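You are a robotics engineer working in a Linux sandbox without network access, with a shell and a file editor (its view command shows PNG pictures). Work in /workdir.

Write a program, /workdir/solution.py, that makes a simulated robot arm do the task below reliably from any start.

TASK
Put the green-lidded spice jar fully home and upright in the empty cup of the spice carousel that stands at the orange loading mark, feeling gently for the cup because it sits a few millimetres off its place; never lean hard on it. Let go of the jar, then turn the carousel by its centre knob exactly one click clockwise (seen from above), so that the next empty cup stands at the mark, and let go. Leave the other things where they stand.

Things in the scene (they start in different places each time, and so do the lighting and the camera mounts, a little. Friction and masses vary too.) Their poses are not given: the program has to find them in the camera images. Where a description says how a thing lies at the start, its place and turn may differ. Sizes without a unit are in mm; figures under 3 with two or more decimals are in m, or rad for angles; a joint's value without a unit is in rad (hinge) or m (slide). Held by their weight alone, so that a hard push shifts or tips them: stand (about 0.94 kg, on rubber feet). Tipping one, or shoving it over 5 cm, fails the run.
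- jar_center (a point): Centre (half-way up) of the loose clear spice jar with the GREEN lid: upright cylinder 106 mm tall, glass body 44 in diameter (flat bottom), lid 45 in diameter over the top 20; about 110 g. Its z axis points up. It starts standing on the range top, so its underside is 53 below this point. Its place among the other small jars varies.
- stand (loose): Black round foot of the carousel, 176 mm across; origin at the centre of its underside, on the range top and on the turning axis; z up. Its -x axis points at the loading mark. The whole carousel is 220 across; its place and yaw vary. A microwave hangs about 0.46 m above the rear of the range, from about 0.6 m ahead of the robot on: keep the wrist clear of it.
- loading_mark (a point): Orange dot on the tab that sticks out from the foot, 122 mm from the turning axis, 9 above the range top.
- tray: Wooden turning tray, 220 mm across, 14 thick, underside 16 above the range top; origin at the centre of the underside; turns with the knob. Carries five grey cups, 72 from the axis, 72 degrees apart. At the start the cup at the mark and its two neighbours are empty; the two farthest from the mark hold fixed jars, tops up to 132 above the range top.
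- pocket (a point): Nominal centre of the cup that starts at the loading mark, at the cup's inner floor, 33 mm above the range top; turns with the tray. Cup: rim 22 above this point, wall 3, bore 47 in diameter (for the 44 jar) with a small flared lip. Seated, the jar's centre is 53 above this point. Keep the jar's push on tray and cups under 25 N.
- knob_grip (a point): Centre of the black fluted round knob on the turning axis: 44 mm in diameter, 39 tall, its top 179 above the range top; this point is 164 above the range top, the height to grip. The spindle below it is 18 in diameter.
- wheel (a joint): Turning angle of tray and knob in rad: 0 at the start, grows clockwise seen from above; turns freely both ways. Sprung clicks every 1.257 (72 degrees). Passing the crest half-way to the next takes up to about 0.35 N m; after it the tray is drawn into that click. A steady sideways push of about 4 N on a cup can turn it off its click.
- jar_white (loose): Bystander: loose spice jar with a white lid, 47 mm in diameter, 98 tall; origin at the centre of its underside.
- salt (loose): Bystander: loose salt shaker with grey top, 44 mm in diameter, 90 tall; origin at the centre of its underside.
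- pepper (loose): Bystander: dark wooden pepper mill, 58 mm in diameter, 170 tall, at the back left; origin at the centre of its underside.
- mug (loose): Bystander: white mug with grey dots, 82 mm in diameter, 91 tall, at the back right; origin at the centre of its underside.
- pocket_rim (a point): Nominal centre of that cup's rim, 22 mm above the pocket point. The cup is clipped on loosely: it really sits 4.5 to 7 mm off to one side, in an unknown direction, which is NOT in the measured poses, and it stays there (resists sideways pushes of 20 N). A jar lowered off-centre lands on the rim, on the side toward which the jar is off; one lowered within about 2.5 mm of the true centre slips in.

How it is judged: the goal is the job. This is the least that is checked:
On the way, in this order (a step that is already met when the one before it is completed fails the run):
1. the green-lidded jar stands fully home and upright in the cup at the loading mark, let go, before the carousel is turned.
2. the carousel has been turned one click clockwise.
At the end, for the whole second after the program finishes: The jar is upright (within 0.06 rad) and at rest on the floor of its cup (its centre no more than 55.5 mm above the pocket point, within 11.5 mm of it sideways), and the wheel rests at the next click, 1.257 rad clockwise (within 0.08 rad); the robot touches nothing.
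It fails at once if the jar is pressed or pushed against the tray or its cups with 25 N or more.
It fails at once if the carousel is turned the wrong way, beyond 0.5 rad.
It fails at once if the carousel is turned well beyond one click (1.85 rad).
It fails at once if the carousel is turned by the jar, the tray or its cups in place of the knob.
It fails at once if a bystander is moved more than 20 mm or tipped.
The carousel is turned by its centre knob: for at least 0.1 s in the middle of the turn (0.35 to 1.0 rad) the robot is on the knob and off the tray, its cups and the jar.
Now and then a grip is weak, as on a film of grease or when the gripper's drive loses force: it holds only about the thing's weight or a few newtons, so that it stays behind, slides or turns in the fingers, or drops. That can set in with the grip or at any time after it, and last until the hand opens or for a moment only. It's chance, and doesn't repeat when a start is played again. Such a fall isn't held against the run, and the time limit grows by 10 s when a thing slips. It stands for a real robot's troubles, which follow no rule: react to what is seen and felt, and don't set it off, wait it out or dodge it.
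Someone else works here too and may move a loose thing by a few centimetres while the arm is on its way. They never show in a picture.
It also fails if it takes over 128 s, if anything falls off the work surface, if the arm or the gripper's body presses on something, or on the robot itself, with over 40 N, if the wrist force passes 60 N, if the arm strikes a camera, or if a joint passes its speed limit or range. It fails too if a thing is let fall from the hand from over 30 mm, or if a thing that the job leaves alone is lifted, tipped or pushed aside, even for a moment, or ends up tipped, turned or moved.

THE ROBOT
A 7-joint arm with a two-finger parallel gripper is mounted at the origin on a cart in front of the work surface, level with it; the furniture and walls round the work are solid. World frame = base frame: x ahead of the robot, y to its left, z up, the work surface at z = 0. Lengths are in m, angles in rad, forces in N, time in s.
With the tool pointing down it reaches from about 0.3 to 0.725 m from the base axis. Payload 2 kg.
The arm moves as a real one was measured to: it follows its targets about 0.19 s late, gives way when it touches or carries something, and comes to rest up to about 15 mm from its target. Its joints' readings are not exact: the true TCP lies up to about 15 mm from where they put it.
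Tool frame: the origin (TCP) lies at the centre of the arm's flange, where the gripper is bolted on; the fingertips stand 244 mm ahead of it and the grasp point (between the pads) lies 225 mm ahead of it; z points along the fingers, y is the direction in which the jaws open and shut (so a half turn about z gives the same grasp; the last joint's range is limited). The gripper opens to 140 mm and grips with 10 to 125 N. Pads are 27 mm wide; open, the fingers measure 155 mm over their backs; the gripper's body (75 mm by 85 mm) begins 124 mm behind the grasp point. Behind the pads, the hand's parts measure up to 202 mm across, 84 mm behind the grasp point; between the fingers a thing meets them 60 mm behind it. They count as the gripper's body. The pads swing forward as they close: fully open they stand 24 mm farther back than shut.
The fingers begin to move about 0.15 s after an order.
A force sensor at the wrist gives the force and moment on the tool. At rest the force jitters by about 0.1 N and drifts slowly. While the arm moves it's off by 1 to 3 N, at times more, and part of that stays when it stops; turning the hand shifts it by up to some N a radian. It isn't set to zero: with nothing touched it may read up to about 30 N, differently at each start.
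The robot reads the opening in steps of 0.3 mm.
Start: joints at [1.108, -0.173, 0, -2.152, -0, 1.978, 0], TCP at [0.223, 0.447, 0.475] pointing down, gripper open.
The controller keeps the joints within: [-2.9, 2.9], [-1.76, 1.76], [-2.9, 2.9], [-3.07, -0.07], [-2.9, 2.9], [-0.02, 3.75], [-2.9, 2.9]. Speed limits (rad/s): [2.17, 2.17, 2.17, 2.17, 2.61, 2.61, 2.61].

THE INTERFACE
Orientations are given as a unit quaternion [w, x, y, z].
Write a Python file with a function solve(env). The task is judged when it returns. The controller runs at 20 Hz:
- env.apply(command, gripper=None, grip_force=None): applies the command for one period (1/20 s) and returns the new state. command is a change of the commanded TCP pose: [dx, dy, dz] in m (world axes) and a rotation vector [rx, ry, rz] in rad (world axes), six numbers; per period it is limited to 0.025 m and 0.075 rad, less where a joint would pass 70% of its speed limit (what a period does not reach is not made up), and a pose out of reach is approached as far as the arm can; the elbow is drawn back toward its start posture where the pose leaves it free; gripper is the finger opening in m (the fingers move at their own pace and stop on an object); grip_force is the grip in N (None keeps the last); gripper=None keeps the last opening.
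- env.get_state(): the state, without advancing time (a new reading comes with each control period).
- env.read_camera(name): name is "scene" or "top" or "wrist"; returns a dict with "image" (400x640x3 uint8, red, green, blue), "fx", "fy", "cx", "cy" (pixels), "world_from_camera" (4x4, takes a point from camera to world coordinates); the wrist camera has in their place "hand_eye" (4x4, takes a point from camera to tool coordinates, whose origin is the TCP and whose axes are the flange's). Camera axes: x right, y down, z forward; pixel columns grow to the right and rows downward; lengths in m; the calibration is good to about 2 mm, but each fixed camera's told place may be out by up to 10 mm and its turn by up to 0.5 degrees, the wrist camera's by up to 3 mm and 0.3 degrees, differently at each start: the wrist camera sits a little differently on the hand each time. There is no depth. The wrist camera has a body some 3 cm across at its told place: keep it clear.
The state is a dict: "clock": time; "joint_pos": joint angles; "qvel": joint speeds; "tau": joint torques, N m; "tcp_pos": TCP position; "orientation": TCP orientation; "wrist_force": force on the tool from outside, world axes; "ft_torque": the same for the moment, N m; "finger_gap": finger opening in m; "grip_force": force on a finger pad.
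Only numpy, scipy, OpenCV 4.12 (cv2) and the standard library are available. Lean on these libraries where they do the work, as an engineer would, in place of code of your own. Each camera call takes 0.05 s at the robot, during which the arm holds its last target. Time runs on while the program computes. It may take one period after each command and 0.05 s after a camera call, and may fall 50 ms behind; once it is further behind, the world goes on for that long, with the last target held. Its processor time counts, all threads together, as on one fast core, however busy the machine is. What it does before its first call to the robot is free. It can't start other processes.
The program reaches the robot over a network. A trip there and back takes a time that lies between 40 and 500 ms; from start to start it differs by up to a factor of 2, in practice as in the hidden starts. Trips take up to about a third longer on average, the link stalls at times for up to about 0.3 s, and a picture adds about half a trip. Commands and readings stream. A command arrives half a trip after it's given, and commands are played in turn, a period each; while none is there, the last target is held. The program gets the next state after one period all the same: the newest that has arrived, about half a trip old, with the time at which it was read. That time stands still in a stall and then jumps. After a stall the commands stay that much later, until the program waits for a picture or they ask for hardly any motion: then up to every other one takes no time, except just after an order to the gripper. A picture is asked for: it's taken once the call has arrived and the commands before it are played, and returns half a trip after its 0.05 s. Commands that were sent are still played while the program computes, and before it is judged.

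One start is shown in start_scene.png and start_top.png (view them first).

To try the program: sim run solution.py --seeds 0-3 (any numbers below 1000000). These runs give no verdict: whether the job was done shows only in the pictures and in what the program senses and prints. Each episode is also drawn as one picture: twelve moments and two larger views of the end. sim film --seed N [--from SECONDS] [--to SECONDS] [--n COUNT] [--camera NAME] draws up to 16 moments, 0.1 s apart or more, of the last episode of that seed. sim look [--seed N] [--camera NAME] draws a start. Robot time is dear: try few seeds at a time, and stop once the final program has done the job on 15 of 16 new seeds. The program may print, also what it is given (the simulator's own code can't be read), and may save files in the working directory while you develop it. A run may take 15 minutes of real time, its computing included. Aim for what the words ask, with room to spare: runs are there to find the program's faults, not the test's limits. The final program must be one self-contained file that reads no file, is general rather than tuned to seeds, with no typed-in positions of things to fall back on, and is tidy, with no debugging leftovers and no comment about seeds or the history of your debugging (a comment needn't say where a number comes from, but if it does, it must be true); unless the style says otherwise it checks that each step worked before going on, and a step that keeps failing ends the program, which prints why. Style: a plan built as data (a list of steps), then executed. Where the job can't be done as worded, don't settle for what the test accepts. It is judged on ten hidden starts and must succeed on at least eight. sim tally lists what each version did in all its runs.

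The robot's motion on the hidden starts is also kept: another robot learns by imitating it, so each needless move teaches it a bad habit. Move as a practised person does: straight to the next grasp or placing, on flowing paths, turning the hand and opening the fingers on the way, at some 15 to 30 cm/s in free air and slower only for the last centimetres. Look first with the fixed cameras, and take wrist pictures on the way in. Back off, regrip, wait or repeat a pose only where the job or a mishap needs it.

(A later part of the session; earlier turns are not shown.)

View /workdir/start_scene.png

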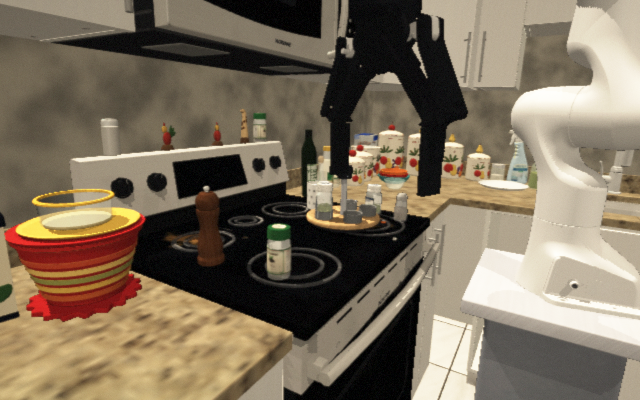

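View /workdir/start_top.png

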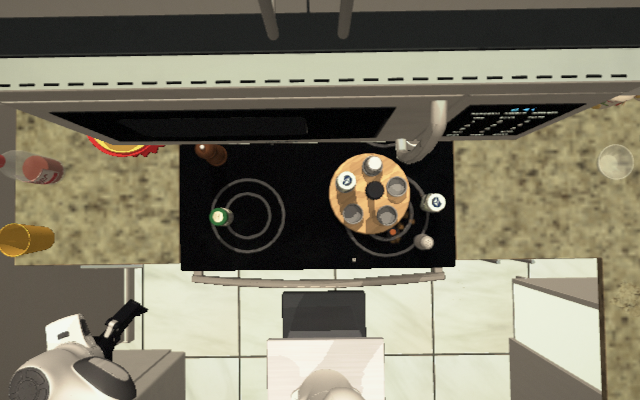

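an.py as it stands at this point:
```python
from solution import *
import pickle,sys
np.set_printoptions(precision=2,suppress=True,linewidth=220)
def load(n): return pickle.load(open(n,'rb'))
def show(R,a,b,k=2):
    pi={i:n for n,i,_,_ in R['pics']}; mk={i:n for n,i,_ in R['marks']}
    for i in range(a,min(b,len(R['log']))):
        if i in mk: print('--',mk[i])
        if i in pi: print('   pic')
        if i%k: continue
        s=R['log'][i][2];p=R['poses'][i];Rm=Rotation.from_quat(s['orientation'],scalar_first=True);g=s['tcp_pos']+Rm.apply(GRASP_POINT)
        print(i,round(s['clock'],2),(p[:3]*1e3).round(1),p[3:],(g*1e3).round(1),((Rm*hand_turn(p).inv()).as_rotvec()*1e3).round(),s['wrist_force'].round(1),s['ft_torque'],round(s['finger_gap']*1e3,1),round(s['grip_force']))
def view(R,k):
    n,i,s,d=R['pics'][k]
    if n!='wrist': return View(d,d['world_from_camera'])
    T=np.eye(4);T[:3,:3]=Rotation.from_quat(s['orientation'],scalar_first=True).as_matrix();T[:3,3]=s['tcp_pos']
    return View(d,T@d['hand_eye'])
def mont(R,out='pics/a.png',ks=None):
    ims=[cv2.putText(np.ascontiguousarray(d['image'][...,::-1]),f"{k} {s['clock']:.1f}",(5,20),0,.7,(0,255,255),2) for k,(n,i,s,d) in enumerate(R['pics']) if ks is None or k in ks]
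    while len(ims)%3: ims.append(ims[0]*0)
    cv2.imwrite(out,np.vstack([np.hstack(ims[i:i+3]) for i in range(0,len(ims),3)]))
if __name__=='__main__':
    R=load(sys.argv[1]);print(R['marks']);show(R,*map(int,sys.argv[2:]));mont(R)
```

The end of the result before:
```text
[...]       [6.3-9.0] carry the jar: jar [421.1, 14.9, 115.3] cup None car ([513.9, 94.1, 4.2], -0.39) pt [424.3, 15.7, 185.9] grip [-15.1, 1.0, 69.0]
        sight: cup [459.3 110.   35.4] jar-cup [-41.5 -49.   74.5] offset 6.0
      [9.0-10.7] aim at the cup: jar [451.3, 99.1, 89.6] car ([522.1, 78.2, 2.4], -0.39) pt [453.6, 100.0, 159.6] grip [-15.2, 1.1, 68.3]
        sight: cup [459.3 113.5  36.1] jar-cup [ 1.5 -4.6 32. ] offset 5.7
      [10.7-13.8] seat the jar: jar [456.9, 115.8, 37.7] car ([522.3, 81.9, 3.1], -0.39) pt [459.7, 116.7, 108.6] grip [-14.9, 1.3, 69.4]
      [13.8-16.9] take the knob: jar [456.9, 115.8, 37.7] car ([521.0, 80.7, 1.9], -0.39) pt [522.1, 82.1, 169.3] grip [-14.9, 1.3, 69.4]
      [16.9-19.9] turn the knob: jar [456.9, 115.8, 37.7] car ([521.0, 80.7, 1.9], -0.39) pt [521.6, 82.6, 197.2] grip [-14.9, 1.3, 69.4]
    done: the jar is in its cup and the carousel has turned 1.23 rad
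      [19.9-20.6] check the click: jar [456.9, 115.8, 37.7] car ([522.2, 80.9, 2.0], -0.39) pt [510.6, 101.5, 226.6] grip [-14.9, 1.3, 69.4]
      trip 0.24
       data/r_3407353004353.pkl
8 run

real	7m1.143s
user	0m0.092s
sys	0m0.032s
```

```bash
cd /workdir; cat > t9.py <<'E'
from an import *
import glob
def mark(R,n,k=0): return [i for m,i,_ in R['marks'] if m==n][k]
R=load('data/r_3251417740786.pkl');i=mark(R,'turn the knob');print('s8');show(R,i-8,i+14,1)
R=load('data/r_3209841413426.pkl');i=mark(R,'turn the knob');print('s1');show(R,i-6,i+60,2)
R=load('data/r_3230617525314.pkl');i=mark(R,'seat the jar');print('s7');show(R,i,i+56,2)
lim=np.array([2.17]*4+[2.61]*3)
for f in sorted(glob.glob('data/r_*')):
    R=load(f);V=np.abs([l[2]['qvel'] for l in R['log']])/lim;i,j=np.unravel_index(V.argmax(),V.shape)
    C=np.array([l[0] for l in R['log']])
    v=view(R,-1);c=see_carousel(v,see_carousel(view(R,0)))
    cups=[fit_outline(v,-v.warmth,CUP_SHAPE,cup_place(c,k),8,6.,free=2) for k in (0,2)]
    print(f,V.max().round(2),'joint',j+1,[m for m,a,_ in R['marks'] if a<=i][-1],i,'max step',np.linalg.norm(C[:,:3],axis=1).max().round(4),np.linalg.norm(C[:,3:],axis=1).max().round(3),'minq4',min(l[2]['joint_pos'][3] for l in R['log']).round(2),'cups',[(round(float(wrap(bearing(cup_place(c,k)-c.centre)-bearing(p-c.centre))),3),round(float(s),2)) for k,(p,s) in zip((0,2),cups)])
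E
python3 t9.py
```

```text
s8
275 17.25 [517.9 134.5 169.2] [0.55 0.24] [517.7 133.1 168.7] [-2.  1. -1.] [-1.   1.8 10.9] [-0.26  0.69 -0.03] 79.9 0
276 17.3 [517.9 134.5 169.2] [0.55 0.24] [517.7 133.1 168.7] [-2.  1. -1.] [-1.   1.7 11.1] [-0.26  0.69 -0.03] 79.9 0
277 17.36 [517.9 134.5 169.2] [0.55 0.24] [517.7 133.1 168.7] [-2.  1. -1.] [-1.   1.8 11.2] [-0.25  0.69 -0.04] 79.9 0
278 17.41 [517.9 134.5 169.2] [0.55 0.24] [517.7 133.1 168.7] [-2.  1. -1.] [-0.9  1.8 11.3] [-0.26  0.68 -0.02] 79.9 0
279 17.43 [517.9 134.5 169.2] [0.55 0.24] [517.7 133.2 168.7] [-2.  1. -1.] [-0.9  1.9 11.4] [-0.26  0.69 -0.03] 79.9 0
280 17.48 [517.9 134.5 169.2] [0.55 0.24] [517.7 133.2 168.7] [-2.  1. -1.] [-1.1  1.7 11. ] [-0.27  0.67 -0.03] 72.0 0
281 17.55 [517.9 134.5 169.2] [0.55 0.24] [517.7 133.5 168.7] [-2.  1. -1.] [-1.3  1.8 11.3] [-0.27  0.68 -0.03] 55.6 0
282 17.6 [517.9 134.5 169.2] [0.55 0.24] [517.3 134.9 169.1] [ 2.  1. -2.] [-15.4   8.4  24.6] [3.4  4.45 1.24] 43.3 9
-- turn the knob
283 17.6 [517.9 134.5 169.2] [0.55 0.24] [517.3 134.9 169.1] [ 2.  1. -1.] [-15.4   8.4  24.6] [3.4  4.45 1.24] 43.3 9
284 17.6 [517.8 134.6 172.7] [0.55 0.24] [517.3 134.9 169.1] [ 2.  1. -1.] [-15.4   8.4  24.6] [3.4  4.45 1.24] 43.3 9
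285 17.74 [517.5 134.8 181.2] [0.55 0.24] [516.5 136.3 169.4] [2. 1. 4.] [-5.1  0.7 13.2] [-1.31  1.42 -0.01] 42.0 37
286 17.79 [517.3 134.9 187.6] [0.55 0.24] [516.5 136.1 169.4] [2. 1. 4.] [-5.5  2.5 13.3] [-0.41  1.64  0.15] 42.0 37
287 17.84 [517.3 134.9 189.1] [0.55 0.24] [516.5 136.2 169.4] [2. 1. 4.] [-5.1  1.4 12.9] [-0.88  1.54  0.06] 42.0 37
288 17.89 [517.3 134.9 189.1] [0.55 0.24] [516.5 136.2 169.4] [2. 1. 4.] [-5.5  1.9 12.7] [-0.61  1.6   0.11] 42.0 37
289 17.96 [517.3 134.9 189.1] [0.55 0.24] [516.5 136.2 169.4] [1. 1. 4.] [-5.   1.7 12.9] [-0.61  1.59  0.09] 42.0 37
290 18.01 [517.3 134.9 189.1] [0.55 0.24] [516.5 136.2 169.4] [1. 1. 4.] [-5.1  1.7 12.8] [-0.68  1.58  0.07] 42.0 37
291 18.06 [517.3 134.9 189.1] [0.55 0.24] [516.5 136.2 169.4] [1. 1. 4.] [-5.   1.8 12.5] [-0.6   1.6   0.09] 42.0 37
292 18.12 [517.3 134.9 189.1] [0.55 0.24] [516.5 136.2 169.4] [1. 1. 4.] [-5.1  1.6 12.3] [-0.61  1.6   0.08] 42.0 37
293 18.16 [517.3 134.9 189.1] [0.55 0.24] [516.5 136.2 169.4] [1. 1. 5.] [-4.8  1.8 12. ] [-0.56  1.6   0.09] 42.0 37
294 18.21 [517.3 134.9 189.1] [0.55 0.24] [516.4 136.2 169.5] [1. 1. 5.] [-0.9  2.5  5.2] [-0.58  0.64 -0.05] 42.0 36
295 18.24 [517.3 134.9 189.1] [0.55 0.24] [516.3 136.2 169.6] [0. 2. 5.] [ 3.   3.5 -0.6] [-0.49 -0.15 -0.12] 42.0 36
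296 18.29 [517.3 134.9 189.1] [0.55 0.24] [516.3 136.2 169.7] [-0.  2.  5.] [ 4.4  4.2 -2.5] [-0.4  -0.53 -0.16] 42.0 36
s1
270 16.98 [512.  -39.  168.3] [0.55 0.23] [511.8 -40.1 167.8] [-2.  2. -2.] [  0.7 -13.7  -6.4] [-0.34  0.58 -0.23] 79.9 0
272 17.09 [512.  -39.  168.3] [0.55 0.23] [511.8 -40.1 167.8] [-2.  2. -2.] [  0.7 -13.8  -6.3] [-0.33  0.57 -0.23] 77.7 0
274 17.18 [512.  -39.  168.3] [0.55 0.23] [511.8 -40.1 167.8] [-2.  2. -2.] [  0.7 -13.6  -6.5] [-0.34  0.58 -0.24] 57.5 0
-- turn the knob
276 17.29 [512.  -39.  168.3] [0.55 0.23] [510.1 -37.  168.2] [-1.  5.  3.] [ -2.8 -14.2  -2.2] [-0.39  1.47 -0.11] 42.3 36
278 17.38 [512.  -38.9 168.3] [0.54 0.23] [510.1 -37.1 168.2] [-1.  5. 16.] [ -1.8 -12.3  -4. ] [ 0.14  1.22 -0.06] 42.3 36
280 17.42 [511.9 -38.9 168.3] [0.49 0.23] [510.1 -37.1 168.2] [-1.  5. 59.] [ -1.9 -12.5  -3.7] [ 0.12  1.23 -0.05] 42.3 36
282 17.57 [511.8 -38.8 168.3] [0.41 0.23] [510.1 -37.1 168.2] [ -1.   5. 138.] [ -1.8 -12.4  -4. ] [ 0.18  1.2  -0.05] 42.3 36
284 17.69 [511.7 -38.6 168.3] [0.31 0.23] [510.1 -37.1 168.3] [ -0.   5. 238.] [ -1.5 -12.2  -4.6] [ 0.11  1.17 -0.05] 42.3 36
286 17.76 [511.6 -38.5 168.3] [0.21 0.23] [510.1 -37.1 168.3] [  0.   5. 343.] [ -1.5 -12.3  -4.6] [ 0.1   1.15 -0.03] 42.3 36
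288 17.88 [511.4 -38.4 168.3] [0.1  0.23] [510.1 -37.2 168.2] [  2.   6. 439.] [ -1.3 -12.2  -3.7] [-0.06  1.1   0.03] 42.3 37
290 17.98 [511.3 -38.2 168.3] [-0.    0.23] [510.2 -37.3 168.3] [  5.   7. 518.] [ -2.6 -11.4  -3.8] [0.14 1.19 0.17] 42.3 37
292 18.06 [511.1 -38.1 168.2] [-0.11  0.23] [510.3 -37.2 168.3] [  5.   8. 580.] [ -2.4 -11.5  -3.9] [-0.06  1.31  0.21] 42.3 37
294 18.18 [511.  -37.9 168.2] [-0.21  0.23] [510.5 -36.9 168.5] [  3.   8. 588.] [ -2.3 -13.6  -3.6] [-0.25  1.27  0.16] 42.3 36
296 18.29 [510.9 -37.8 168.2] [-0.32  0.23] [510.6 -36.7 168.7] [  2.   7. 590.] [ -1.7 -14.1  -5. ] [-0.14  1.14  0.04] 42.3 36
298 18.35 [510.7 -37.7 168.2] [-0.42  0.23] [510.7 -36.6 168.7] [  1.   7. 644.] [ -1.6 -13.9  -4.2] [0.06 1.05 0.13] 42.3 36
300 18.48 [510.6 -37.5 168.2] [-0.53  0.23] [510.8 -36.6 168.9] [  3.   5. 620.] [ -2.7 -14.2  -4.2] [0.24 0.97 0.07] 42.3 36
302 18.59 [510.4 -37.4 168.2] [-0.62  0.23] [510.9 -36.5 169. ] [  4.   4. 598.] [ -2.4 -13.5  -5.6] [ 0.33  0.85 -0.11] 42.3 36
304 18.69 [510.4 -37.3 168.2] [-0.68  0.23] [511.  -36.5 169.1] [  5.   3. 550.] [ -1.4 -14.9  -4.7] [ 0.42  0.71 -0.28] 42.3 35
306 18.79 [510.3 -37.3 168.2] [-0.7   0.23] [511.  -36.5 169.1] [  6.  -1. 464.] [ -1.8 -13.4  -4.5] [ 0.44  0.34 -0.43] 42.3 35
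308 18.88 [510.3 -37.3 168.2] [-0.71  0.23] [511.1 -36.6 169.2] [  6.  -5. 368.] [ -2.4 -14.4  -4.1] [ 0.49  0.65 -0.52] 42.3 35
310 18.92 [510.3 -37.3 168.2] [-0.71  0.23] [511.  -36.6 169.3] [  6.  -7. 332.] [ -0.3 -14.5  -7.9] [ 0.46  0.13 -0.49] 42.3 35
312 19.07 [510.3 -37.3 168.2] [-0.71  0.23] [511.  -36.6 169.3] [  5. -11. 178.] [ -0.7 -14.7  -8.6] [ 0.52 -0.1  -0.42] 42.3 35
314 19.19 [510.3 -37.3 168.2] [-0.71  0.23] [511.1 -36.7 169.3] [  6. -11.  78.] [ -1.7 -14.1  -7.5] [ 0.66 -0.01 -0.35] 42.3 35
316 19.29 [510.3 -37.3 168.2] [-0.71  0.23] [511.1 -36.8 169.3] [  6. -11.  30.] [ -1.4 -13.   -7.6] [ 0.88  0.12 -0.27] 42.3 35
318 19.39 [510.3 -37.3 168.2] [-0.71  0.23] [511.1 -37.  169.3] [  7. -11.   6.] [ -1.9 -12.4  -7. ] [ 1.19  0.22 -0.17] 42.3 35
320 19.47 [510.3 -37.3 169.5] [-0.71  0.23] [511.1 -37.  169.3] [  8. -11.  -1.] [ -2.4 -12.2  -6.8] [ 1.2   0.21 -0.15] 42.3 35
322 19.56 [510.3 -37.3 176. ] [-0.71  0.23] [511.1 -37.  169.3] [  8. -11.  -5.] [ -2.3 -12.5  -7. ] [ 1.09  0.17 -0.16] 42.3 35
324 19.69 [510.  -37.  187.5] [-0.71  0.23] [510.9 -37.1 169.2] [  7. -10.  -7.] [ -2.3 -13.5  -6.5] [ 0.21  0.73 -0.18] 44.6 0
326 19.76 [507.5 -34.9 199.1] [-0.71  0.23] [509.8 -38.1 168.7] [ 3. -6. -5.] [ -1.1 -12.5  -6.5] [ 0.46  0.57 -0.14] 60.4 0
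328 19.89 [501.9 -30.1 209.1] [-0.71  0.23] [509.6 -38.5 169.1] [-1. -3. -2.] [ -1.2 -12.   -6.7] [ 0.47  0.53 -0.14] 79.9 0
330 19.99 [495.7 -24.8 217.5] [-0.71  0.23] [509.7 -38.4 169.8] [-1. -2. -1.] [ -1.4 -12.4  -6.7] [ 0.48  0.54 -0.14] 79.9 0
332 20.08 [492.1 -21.7 222.2] [-0.71  0.23] [509.7 -38.3 171.4] [-0.  0. -2.] [ -2.2 -11.9  -7. ] [ 0.49  0.57 -0.13] 79.9 0
334 20.19 [491.3 -21.1 223.2] [-0.71  0.23] [510.2 -38.5 177.2] [-0.  5. -4.] [ -1.6 -11.5  -6.3] [ 0.48  0.51 -0.13] 79.9 0
s7
-- seat the jar
166 10.66 [446.5 157.5 144.6] [-0.2   0.18] [429.6 133.  160.2] [-5. -9. -2.] [  2.9 -13.3   1.7] [-0.11  0.43 -0.24] 44.2 35
168 10.78 [446.5 157.5 144.6] [-0.2   0.18] [436.7 144.2 155.7] [-4. -8. -2.] [  3.3 -14.    1.1] [-0.07  0.4  -0.22] 44.2 35
   pic
170 11.37 [447.3 159.6 142.1] [-0.2   0.18] [445.6 155.1 142.6] [-2.  4. -2.] [  3.7 -14.5   0.2] [-0.16  0.4  -0.24] 44.2 35
172 11.37 [447.7 160.8 139.6] [-0.2   0.18] [445.6 155.1 142.6] [-2.  4. -2.] [  3.7 -14.5   0.2] [-0.16  0.4  -0.24] 44.2 35
174 11.68 [447.9 161.4 137.1] [-0.2   0.18] [445.6 155.4 142.7] [-2.  4. -2.] [  4.  -14.9   0.4] [-0.16  0.4  -0.25] 44.2 35
176 11.78 [448.1 161.6 136.6] [-0.2   0.18] [445.7 155.4 142.7] [-2.  4. -2.] [  4.1 -14.7   0.1] [-0.16  0.4  -0.25] 44.2 35
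178 11.89 [448.1 161.8 136.6] [-0.2   0.18] [445.7 155.3 142.7] [-2.  4. -2.] [  3.8 -14.6   0.1] [-0.17  0.4  -0.25] 44.2 35
180 11.93 [448.3 162.3 136.6] [-0.2   0.18] [445.7 155.3 142.7] [-2.  4. -2.] [  4.4 -14.9   0.4] [-0.17  0.4  -0.25] 44.2 35
182 12.05 [448.5 163.  136.6] [-0.2   0.18] [445.9 156.1 142.1] [-3.  2. -3.] [  3.8 -14.5   0.3] [-0.17  0.4  -0.25] 44.2 35
184 12.13 [448.6 163.4 136.6] [-0.2   0.18] [446.2 157.1 140.8] [-3.  1. -3.] [  3.8 -14.2   0.8] [-0.15  0.41 -0.24] 44.2 35
186 12.29 [448.7 163.5 136.6] [-0.2   0.18] [446.6 158.6 137.3] [-3.  2. -2.] [  4.  -14.4   0. ] [-0.12  0.4  -0.23] 44.2 35
188 12.39 [448.7 163.2 134.1] [-0.2   0.18] [446.5 158.9 135.7] [-3.  4. -2.] [  3.3 -14.1   0.4] [-0.14  0.42 -0.24] 44.2 35
190 12.5 [448.8 163.1 131.6] [-0.2   0.18] [446.5 159.  135. ] [-3.  4. -3.] [  3.  -14.5   0.5] [-0.15  0.42 -0.25] 44.2 35
192 12.58 [449.  163.2 129.1] [-0.2   0.18] [446.6 159.2 135. ] [-3.  4. -3.] [  3.2 -14.7  -0. ] [-0.15  0.42 -0.23] 44.2 35
194 12.66 [449.1 163.3 126.6] [-0.2   0.18] [446.8 159.7 135.2] [-3.  4. -3.] [  3.5 -13.8   0.3] [-0.14  0.41 -0.23] 44.2 35
196 12.76 [449.  163.3 124.5] [-0.2   0.18] [447.1 160.3 135.5] [-3.  3. -2.] [  3.6 -13.9   0.6] [-0.12  0.4  -0.23] 44.2 35
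198 12.89 [448.9 163.1 124.5] [-0.2   0.18] [447.2 160.5 135.2] [-3.  3. -2.] [  3.5 -13.9   0.9] [-0.14  0.42 -0.23] 44.2 35
200 13.0 [448.8 162.9 123.8] [-0.2   0.18] [447.8 160.5 133.9] [-3.  2. -3.] [  3.8 -14.    0.8] [-0.14  0.42 -0.23] 44.2 35
202 13.07 [448.5 162.7 122. ] [-0.2   0.18] [448.2 160.5 132.5] [-3.  2. -3.] [  3.6 -14.6   0.9] [-0.13  0.4  -0.22] 44.2 35
204 13.18 [448.2 162.7 120.3] [-0.2   0.18] [449.4 160.7 130.7] [-2. -1. -3.] [  2.5 -14.2   5.6] [-0.24  0.45 -0.26] 44.2 35
206 13.28 [447.8 162.6 119.8] [-0.2   0.18] [450.4 161.  130.8] [-2. -5. -3.] [  2.9 -14.7   5.1] [-0.24  0.47 -0.26] 44.2 35
208 13.39 [447.8 162.6 119.8] [-0.2   0.18] [450.8 161.1 130.8] [-1. -7. -3.] [  2.7 -14.8   4.5] [-0.18  0.47 -0.24] 44.2 35
210 13.47 [447.8 162.6 119.8] [-0.2   0.18] [450.8 161.1 130.8] [-1. -7. -3.] [  2.7 -14.7   5. ] [-0.2   0.49 -0.24] 44.2 35
212 13.57 [447.8 162.6 119.8] [-0.2   0.18] [451.  161.1 130.7] [-1. -9. -3.] [  2.6 -14.7   6.1] [-0.21  0.48 -0.25] 44.2 35
214 13.66 [447.8 162.6 119.7] [-0.2   0.18] [451.3 161.2 130.6] [ -0. -11.  -3.] [  2.2 -14.8   6.5] [-0.19  0.48 -0.25] 44.2 35
   pic
216 14.39 [447.8 162.6 120. ] [-0.2   0.18] [451.7 161.5 130.5] [  1. -15.  -2.] [  2.1 -14.7   7.3] [-0.25  0.46 -0.26] 44.2 35
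218 14.5 [447.5 162.6 123.2] [-0.2   0.18] [451.7 161.4 130.5] [  1. -15.  -2.] [  2.3 -14.8   7.1] [-0.25  0.46 -0.25] 44.2 35
220 14.6 [446.8 162.6 129.4] [-0.2   0.18] [451.7 161.4 130.5] [  1. -15.  -2.] [  2.1 -14.7   7.3] [-0.25  0.47 -0.27] 44.2 35
data/r_3199420779762.pkl 0.54 joint 7 take the knob 265 max step 0.0144 0.053 minq4 -2.78 cups [(0.008, 1.0), (0.009, 0.62)]
data/r_3209841413426.pkl 0.56 joint 7 turn the knob 305 max step 0.0147 0.054 minq4 -2.73 cups [(0.02, 0.94), (0.004, 1.0)]
data/r_3230617525314.pkl 0.51 joint 7 take the knob 320 max step 0.0143 0.056 minq4 -2.7 cups [(0.012, 0.99), (0.008, 0.71)]
data/r_3251417740786.pkl 0.55 joint 7 turn the knob 427 max step 0.0169 0.055 minq4 -2.73 cups [(-0.0, 0.97), (0.002, 0.99)]
data/r_3350124299764.pkl 0.67 joint 7 turn the knob 257 max step 0.0129 0.058 minq4 -2.67 cups [(0.016, 0.96), (0.004, 0.69)]
data/r_3363875136207.pkl 0.69 joint 7 turn the knob 287 max step 0.0144 0.056 minq4 -2.74 cups [(0.011, 0.94), (0.004, 1.0)]
data/r_3382983022491.pkl 0.51 joint 7 take the knob 253 max step 0.0143 0.057 minq4 -2.73 cups [(0.0, 1.0), (0.036, 0.71)]
data/r_3407353004353.pkl 0.54 joint 7 turn the knob 307 max step 0.0146 0.055 minq4 -2.71 cups [(0.026, 0.99), (0.025, 0.64)]
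```

```bash
cd /workdir; cat > t10.py <<'E'
from an import *
import glob
np.set_printoptions(precision=1,suppress=True,linewidth=220)
KN=lathe((0.142,0.0215),(0.177,0.0215))
def G(s): return s['tcp_pos']+Rotation.from_quat(s['orientation'],scalar_first=True).apply(GRASP_POINT)
ims=[];ims2=[]
def crop(v,shape,p,w=60):
    c=v.project(p).astype(int);im=((v.image/255.)**.6*255).astype(np.uint8)[...,::-1];im=cv2.resize(im,None,fx=3,fy=3,interpolation=cv2.INTER_CUBIC)
    cv2.polylines(im,[np.rint((v.outline(shape)+.5)*3-.5).astype(np.int32)],True,(255,255,0),1)
    return cv2.getRectSubPix(im,(w*6,w*6),tuple(map(float,c*3)))
for f in sorted(glob.glob('old/r_*')+glob.glob('data/r_*')):
    R=load(f);car=see_carousel(view(R,0))
    tk=[i for m,i,_ in R['marks'] if m=='turn the knob']
    if not tk: continue
    k=max(k for k,p in enumerate(R['pics']) if p[1]<=tk[0]);v=view(R,k);c=see_carousel(v,car);s=R['pics'][k][2]
    kn,sh=fit_outline(v,-np.minimum(v.hsv[...,2],70).astype(np.float32),KN,c.centre,12,4.,free=2)
    ims.append(crop(v,KN+kn,kn+UP*.16))
    Rk=Rotation.from_quat(s['orientation'],scalar_first=True)
    closed=G(R['log'][tk[0]+6][2])
    j1=see_jar(view(R,1),G(R['pics'][1][2])*[1,1,0],.1);s2=R['pics'][2][2];v2=view(R,2);j2=see_jar(v2,G(s2)-UP*.072,.05)
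    R2=Rotation.from_quat(s2['orientation'],scalar_first=True);gy=R2.inv().apply(j2-G(s2))[1];a=R2.apply([1,0,0]);y2=bearing(a)
    ims2.append(crop(v2,JAR_SHAPE+j2,j2+UP*.02,40))
    side=Rk.apply([0,1,0])
    print(f[-9:],'tilt*96mm',((c.centre-kn)[:2]*96/.135),round(sh,2),'parallax',(j1-j2)*1e3,'along',round((j1-j2)@heading(y2)*1e3,1),'yaw',round(y2,2),'| lateral closed-tray',round((closed+side*gy-c.centre)@side*1e3,1),'closed-knob',round((closed+side*gy-kn)@side*1e3,1),'gy',round(gy*1e3,1))
def grid(ims,n):
    while len(ims)%n: ims.append(ims[0]*0)
    return np.vstack([np.hstack(ims[i:i+n]) for i in range(0,len(ims),n)])
cv2.imwrite('pics/a.png',grid(ims,5));cv2.imwrite('pics/b.png',grid(ims2,7))
E
python3 t10.py
```

View /workdir/pics/a.png

View /workdir/pics/b.png

```text
79762.pkl tilt*96mm [ 0.4 -0.5] 0.4 parallax [ 2.1 -0.2  1.4] along 2.1 yaw -0.17 | lateral closed-tray -0.2 closed-knob 0.6 gy 1.0
13426.pkl tilt*96mm [-0.3 -2.5] 0.44 parallax [-0.2  2.4  1.4] along 1.1 yaw 0.55 | lateral closed-tray -3.8 closed-knob -0.9 gy 2.9
25314.pkl tilt*96mm [ 0.8 -0.3] 0.46 parallax [3.1 0.4 1.7] along 3.0 yaw -0.2 | lateral closed-tray 0.5 closed-knob 1.1 gy 1.9
40786.pkl tilt*96mm [-0.  -1.3] 0.44 parallax [2.4 1.1 0.1] along 2.2 yaw -0.2 | lateral closed-tray -1.6 closed-knob -0.1 gy 1.7
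99764.pkl tilt*96mm [-0.4 -2.3] 0.42 parallax [ 1.8  2.6 -0.6] along 1.6 yaw -0.07 | lateral closed-tray -3.4 closed-knob -0.4 gy 2.8
36207.pkl tilt*96mm [0. 0.] 0.0 parallax [1.2 0.7 0.9] along 1.2 yaw 0.0 | lateral closed-tray -2.6 closed-knob -2.6 gy 0.0
22491.pkl tilt*96mm [ 0.2 -0.7] 0.43 parallax [ 2.4 -2.7  2.3] along 3.5 yaw -1.1 | lateral closed-tray -1.1 closed-knob -0.1 gy 0.2
04353.pkl tilt*96mm [-0.2 -1. ] 0.44 parallax [ 2.9 -0.4 -0.2] along 2.9 yaw -0.2 | lateral closed-tray -1.7 closed-knob -0.4 gy 1.0
17005.pkl tilt*96mm [ 0.2 -1.8] 0.38 parallax [ 2.7 -2.6  3.1] along 3.2 yaw -0.23 | lateral closed-tray -1.7 closed-knob 0.8 gy -0.3
37164.pkl tilt*96mm [ 0.2 -0.5] 0.36 parallax [ 2.6 -0.5  1.6] along 2.7 yaw -0.2 | lateral closed-tray 0.3 closed-knob 1.1 gy 0.7
68906.pkl tilt*96mm [ 0.4 -2.1] 0.32 parallax [ 0.9  3.4 -0.3] along 1.3 yaw 0.1 | lateral closed-tray -1.9 closed-knob 0.9 gy 1.1
36562.pkl tilt*96mm [ 0.3 -0.6] 0.35 parallax [ 1.8 -0.4  1. ] along 1.8 yaw -0.0 | lateral closed-tray -1.4 closed-knob -0.5 gy -0.1
49204.pkl tilt*96mm [ 0.3 -1.6] 0.36 parallax [ 1.1  3.3 -1.7] along 1.7 yaw 0.2 | lateral closed-tray -1.6 closed-knob 0.7 gy 0.3
98717.pkl tilt*96mm [ 0.3 -0.7] 0.39 parallax [ 2.2 -0.2  1.3] along 2.2 yaw -0.17 | lateral closed-tray -0.1 closed-knob 0.9 gy 1.1
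```

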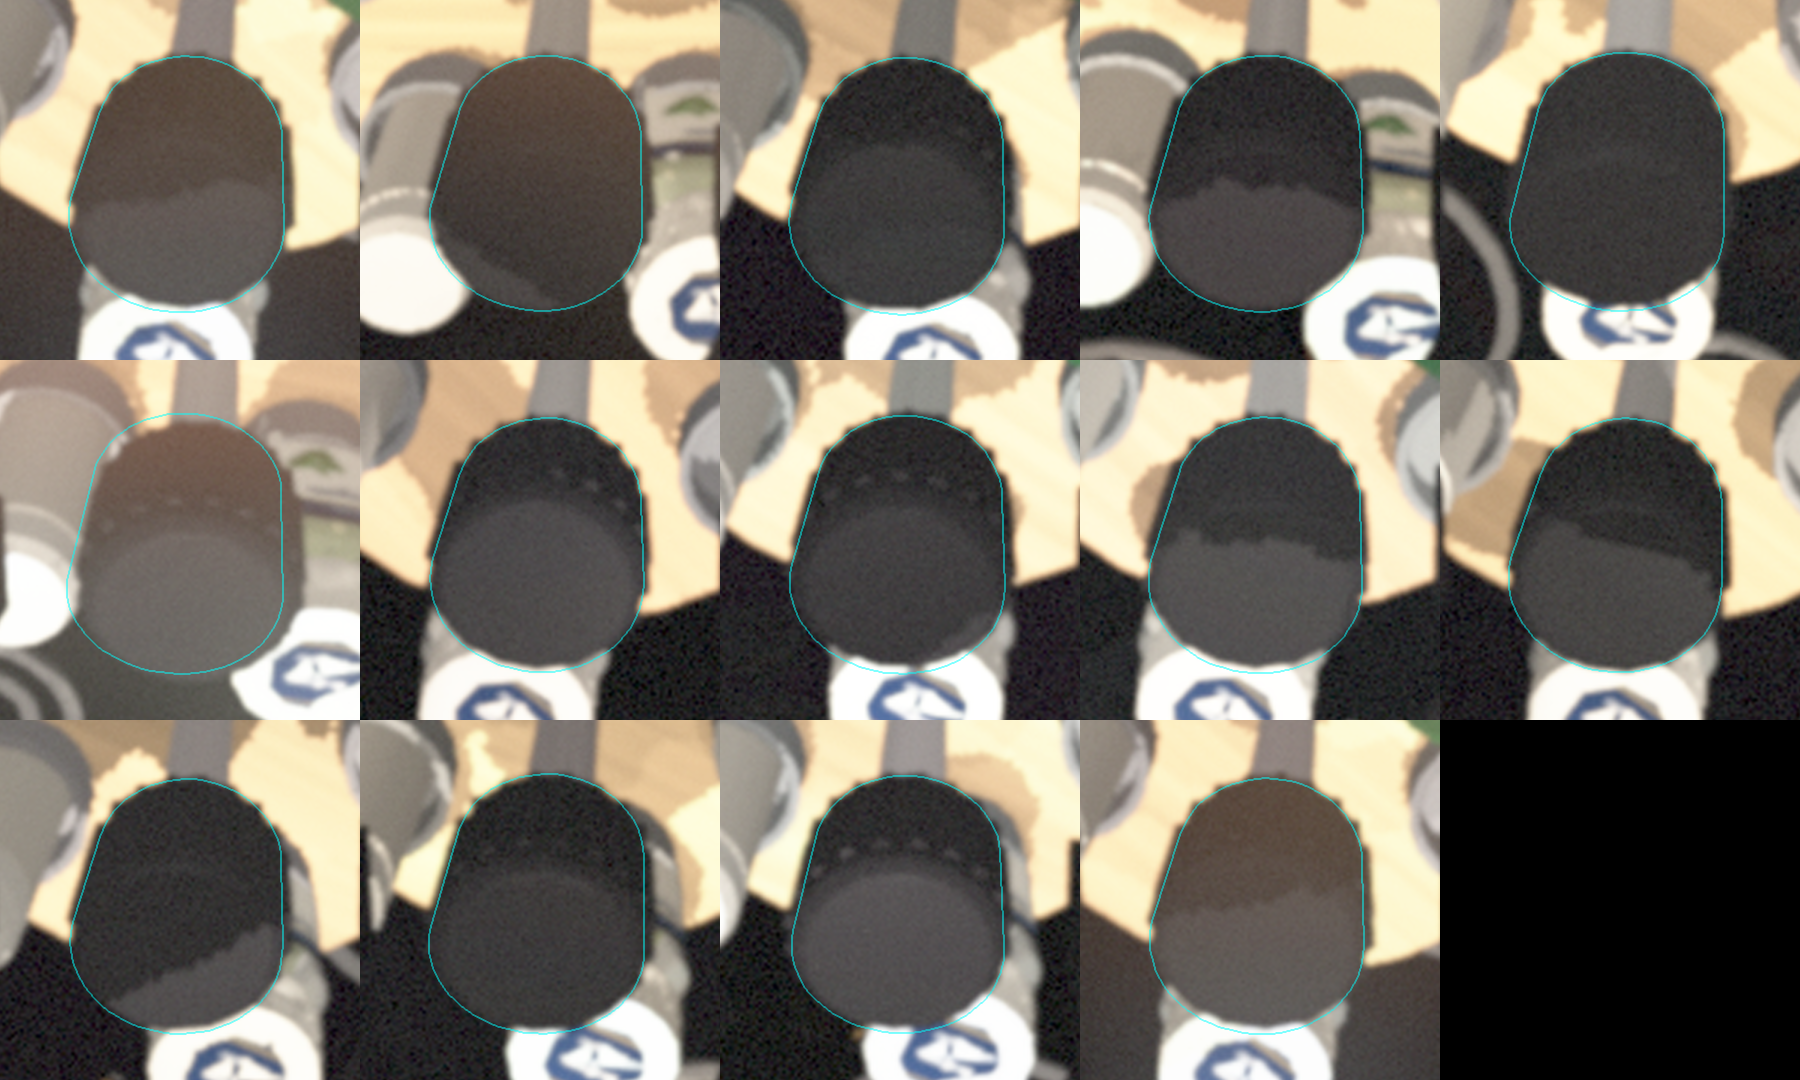

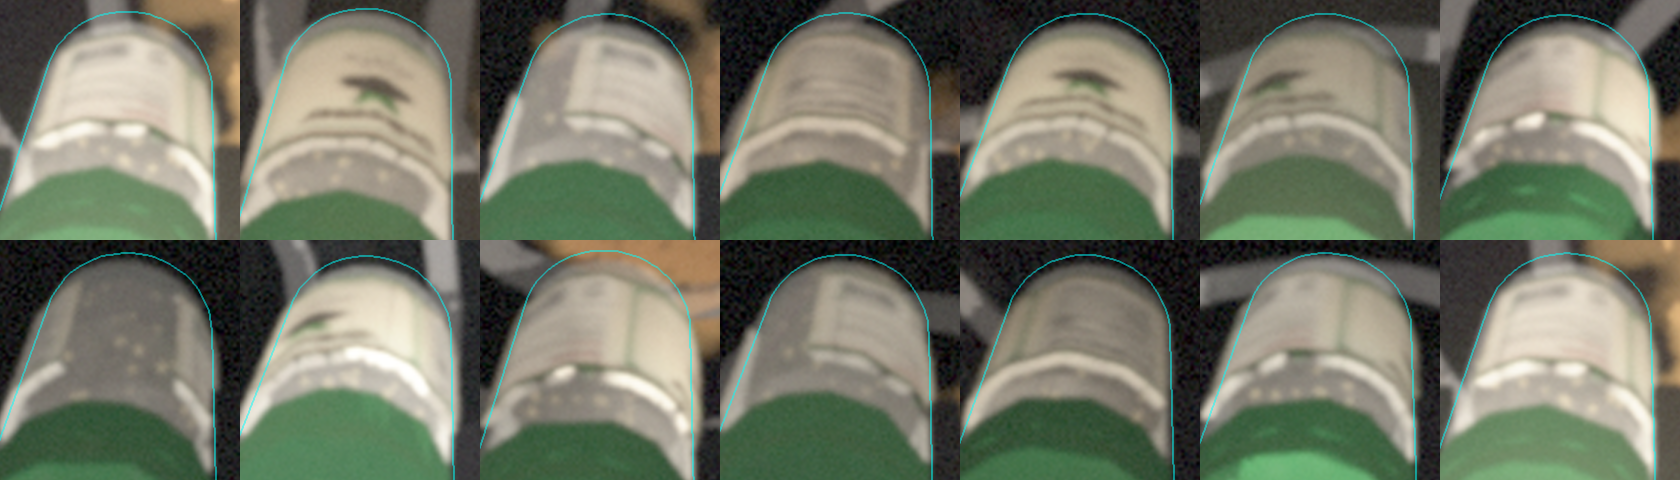

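```bash
cd /workdir; cat > t11.py <<'E'
from an import *
import glob,sys
np.set_printoptions(precision=1,suppress=True,linewidth=220)
def RT(s): return Rotation.from_quat(s['orientation'],scalar_first=True)
def G(s): return s['tcp_pos']+RT(s).apply(GRASP_POINT)
for f in sorted(sum([glob.glob(a) for a in sys.argv[1:]],[])):
    R=load(f);car=see_carousel(view(R,0));ax=RT(R['pics'][2][2]).inv().apply(UP)
    ms=R['marks']+[('end',len(R['log']),0)]
    for (m,a,_),(m2,b,_) in zip(ms,ms[1:]):
        if m!='seat the jar': continue
        k=min(k for k,p in enumerate(R['pics']) if p[1]>a);v=view(R,k);s=R['pics'][k][2]
        c=see_carousel(v,car);j=see_jar(v,G(s)-UP*.072,.05,RT(s).apply(ax));cup=see_cup(v,c,JAR_SHAPE+j);base=RT(s).inv().apply(j-G(s))
        L=[l[2] for l in R['log'][R['pics'][k][1]:b]]
        P=np.array([G(t)+RT(t).apply(base)-cup for t in L])*1e3;M=np.array([t['ft_torque']-s['ft_torque'] for t in L]);Fz=np.array([t['wrist_force'][2]-s['wrist_force'][2] for t in L])
        F=np.c_[-M[:,1],M[:,0]]/.29
        o=f[-9:-4]+f' start {P[0]}'
        for lo,hi in ((25,28),(15,20),(6,12)):
            w=(P[:,2]>lo)&(P[:,2]<hi)&(Fz<2)
            o+=f' | h{hi} miss {P[w,:2].mean(0)} F {F[w].mean(0)}' if w.any() else ' | RIM'
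        print(o,'end h',P[-1,2].round(1))
E
python3 t11.py 'data/r_*' 'old/r_2[12]*' old/r_2774957398717.pkl
```

```text
79762 start [-1.2 -3.6 36. ] | h28 miss [ 0.2 -0.1] F [-0.  0.] | h20 miss [-2.5  0.8] F [-0.9  0.7] | h12 miss [-3.1  1.3] F [-1.3  1. ] end h 2.0
13426 start [-1.5 -4.9 29.8] | h28 miss [-0.2 -0.4] F [-0.  0.] | h20 miss [-0.6  0.5] F [-0.   0.1] | h12 miss [-0.4  1.1] F [-0. -0.] end h 1.7
25314 start [-1.7 -4.7 35.2] | h28 miss [-0.2 -0. ] F [-0.  0.] | RIM | RIM end h 23.1
25314 start [ 0.5 -0.6 34.5] | h28 miss [-4.4  0. ] F [ 0. -0.] | h20 miss [-2.7  1. ] F [0. 0.] | h12 miss [-2.1  1. ] F [-0.2  0.2] end h 0.9
40786 start [ 2.6 -4.2 28.2] | h28 miss [ 0.9 -0.3] F [-0.  0.] | h20 miss [-0.5  0.1] F [-0.2  0.2] | h12 miss [-0.9  0.6] F [-0.4  0.4] end h 0.5
99764 start [ 1.5  3.2 32.3] | h28 miss [0.4 0.2] F [-0.  -0.1] | h20 miss [-1. -0.] F [-0.5 -0.1] | h12 miss [-1.8  0.2] F [-0.7  0. ] end h -0.5
36207 start [ 0.1 -4.5 30.3] | h28 miss [0.2 0.2] F [ 0. -0.] | h20 miss [-0.7  1.1] F [-0.2 -0. ] | h12 miss [-1.1  1.3] F [-0.4  0.1] end h 2.3
22491 start [-0.9 -3.6 33.7] | h28 miss [0.1 0. ] F [-0.1  0. ] | h20 miss [-1.2  0.3] F [-0.5  0.4] | h12 miss [-1.6  0.9] F [-0.7  0.6] end h 0.0
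04353 start [ 1.6 -4.2 32.4] | h28 miss [-0.4 -0.9] F [-0.  0.] | h20 miss [-2.  1.] F [-0.8  0.5] | h12 miss [-2.5  1.3] F [-1.1  0.8] end h 1.6
17005 start [ 0.9  0.6 35. ] | h28 miss [-2.  -1.4] F [-0.1 -0. ] | h20 miss [-2.  -0.5] F [-1.7  1.2] | h12 miss [-3.  -0.4] F [-2.1  2. ] end h 0.8
37164 start [-15.5  -1.6  36.7] | h28 miss [0.8 0.1] F [0. 0.] | RIM | RIM end h 23.8
37164 start [18.1  3.4 34. ] | h28 miss [ 3.5 -0.4] F [ 0.1 -0. ] | h20 miss [-5.1 -2.6] F [0.2 1. ] | h12 miss [-5.1 -1.7] F [0.1 1.3] end h 1.2
68906 start [-10.2  -2.3  32.9] | h28 miss [-0.4  1.6] F [-0.  -0.1] | RIM | RIM end h 22.6
68906 start [17.6  6.8 34. ] | h28 miss [0.9 2.4] F [0.1 0.1] | h20 miss [-3.1  1.5] F [2.  0.3] | h12 miss [-2.4  1.8] F [1.8 0.4] end h 1.9
98717 start [-56.8 -35.3  56.2] | h28 miss [-0.3  0.4] F [0.  0.1] | RIM | RIM end h 21.6
98717 start [-1.6 -4.7 33.4] | h28 miss [-4.4 -0.4] F [0.1 0. ] | h20 miss [-2.6  0.5] F [0.  0.5] | h12 miss [-2.4  1.1] F [-0.3  0.8] end h 1.0
```

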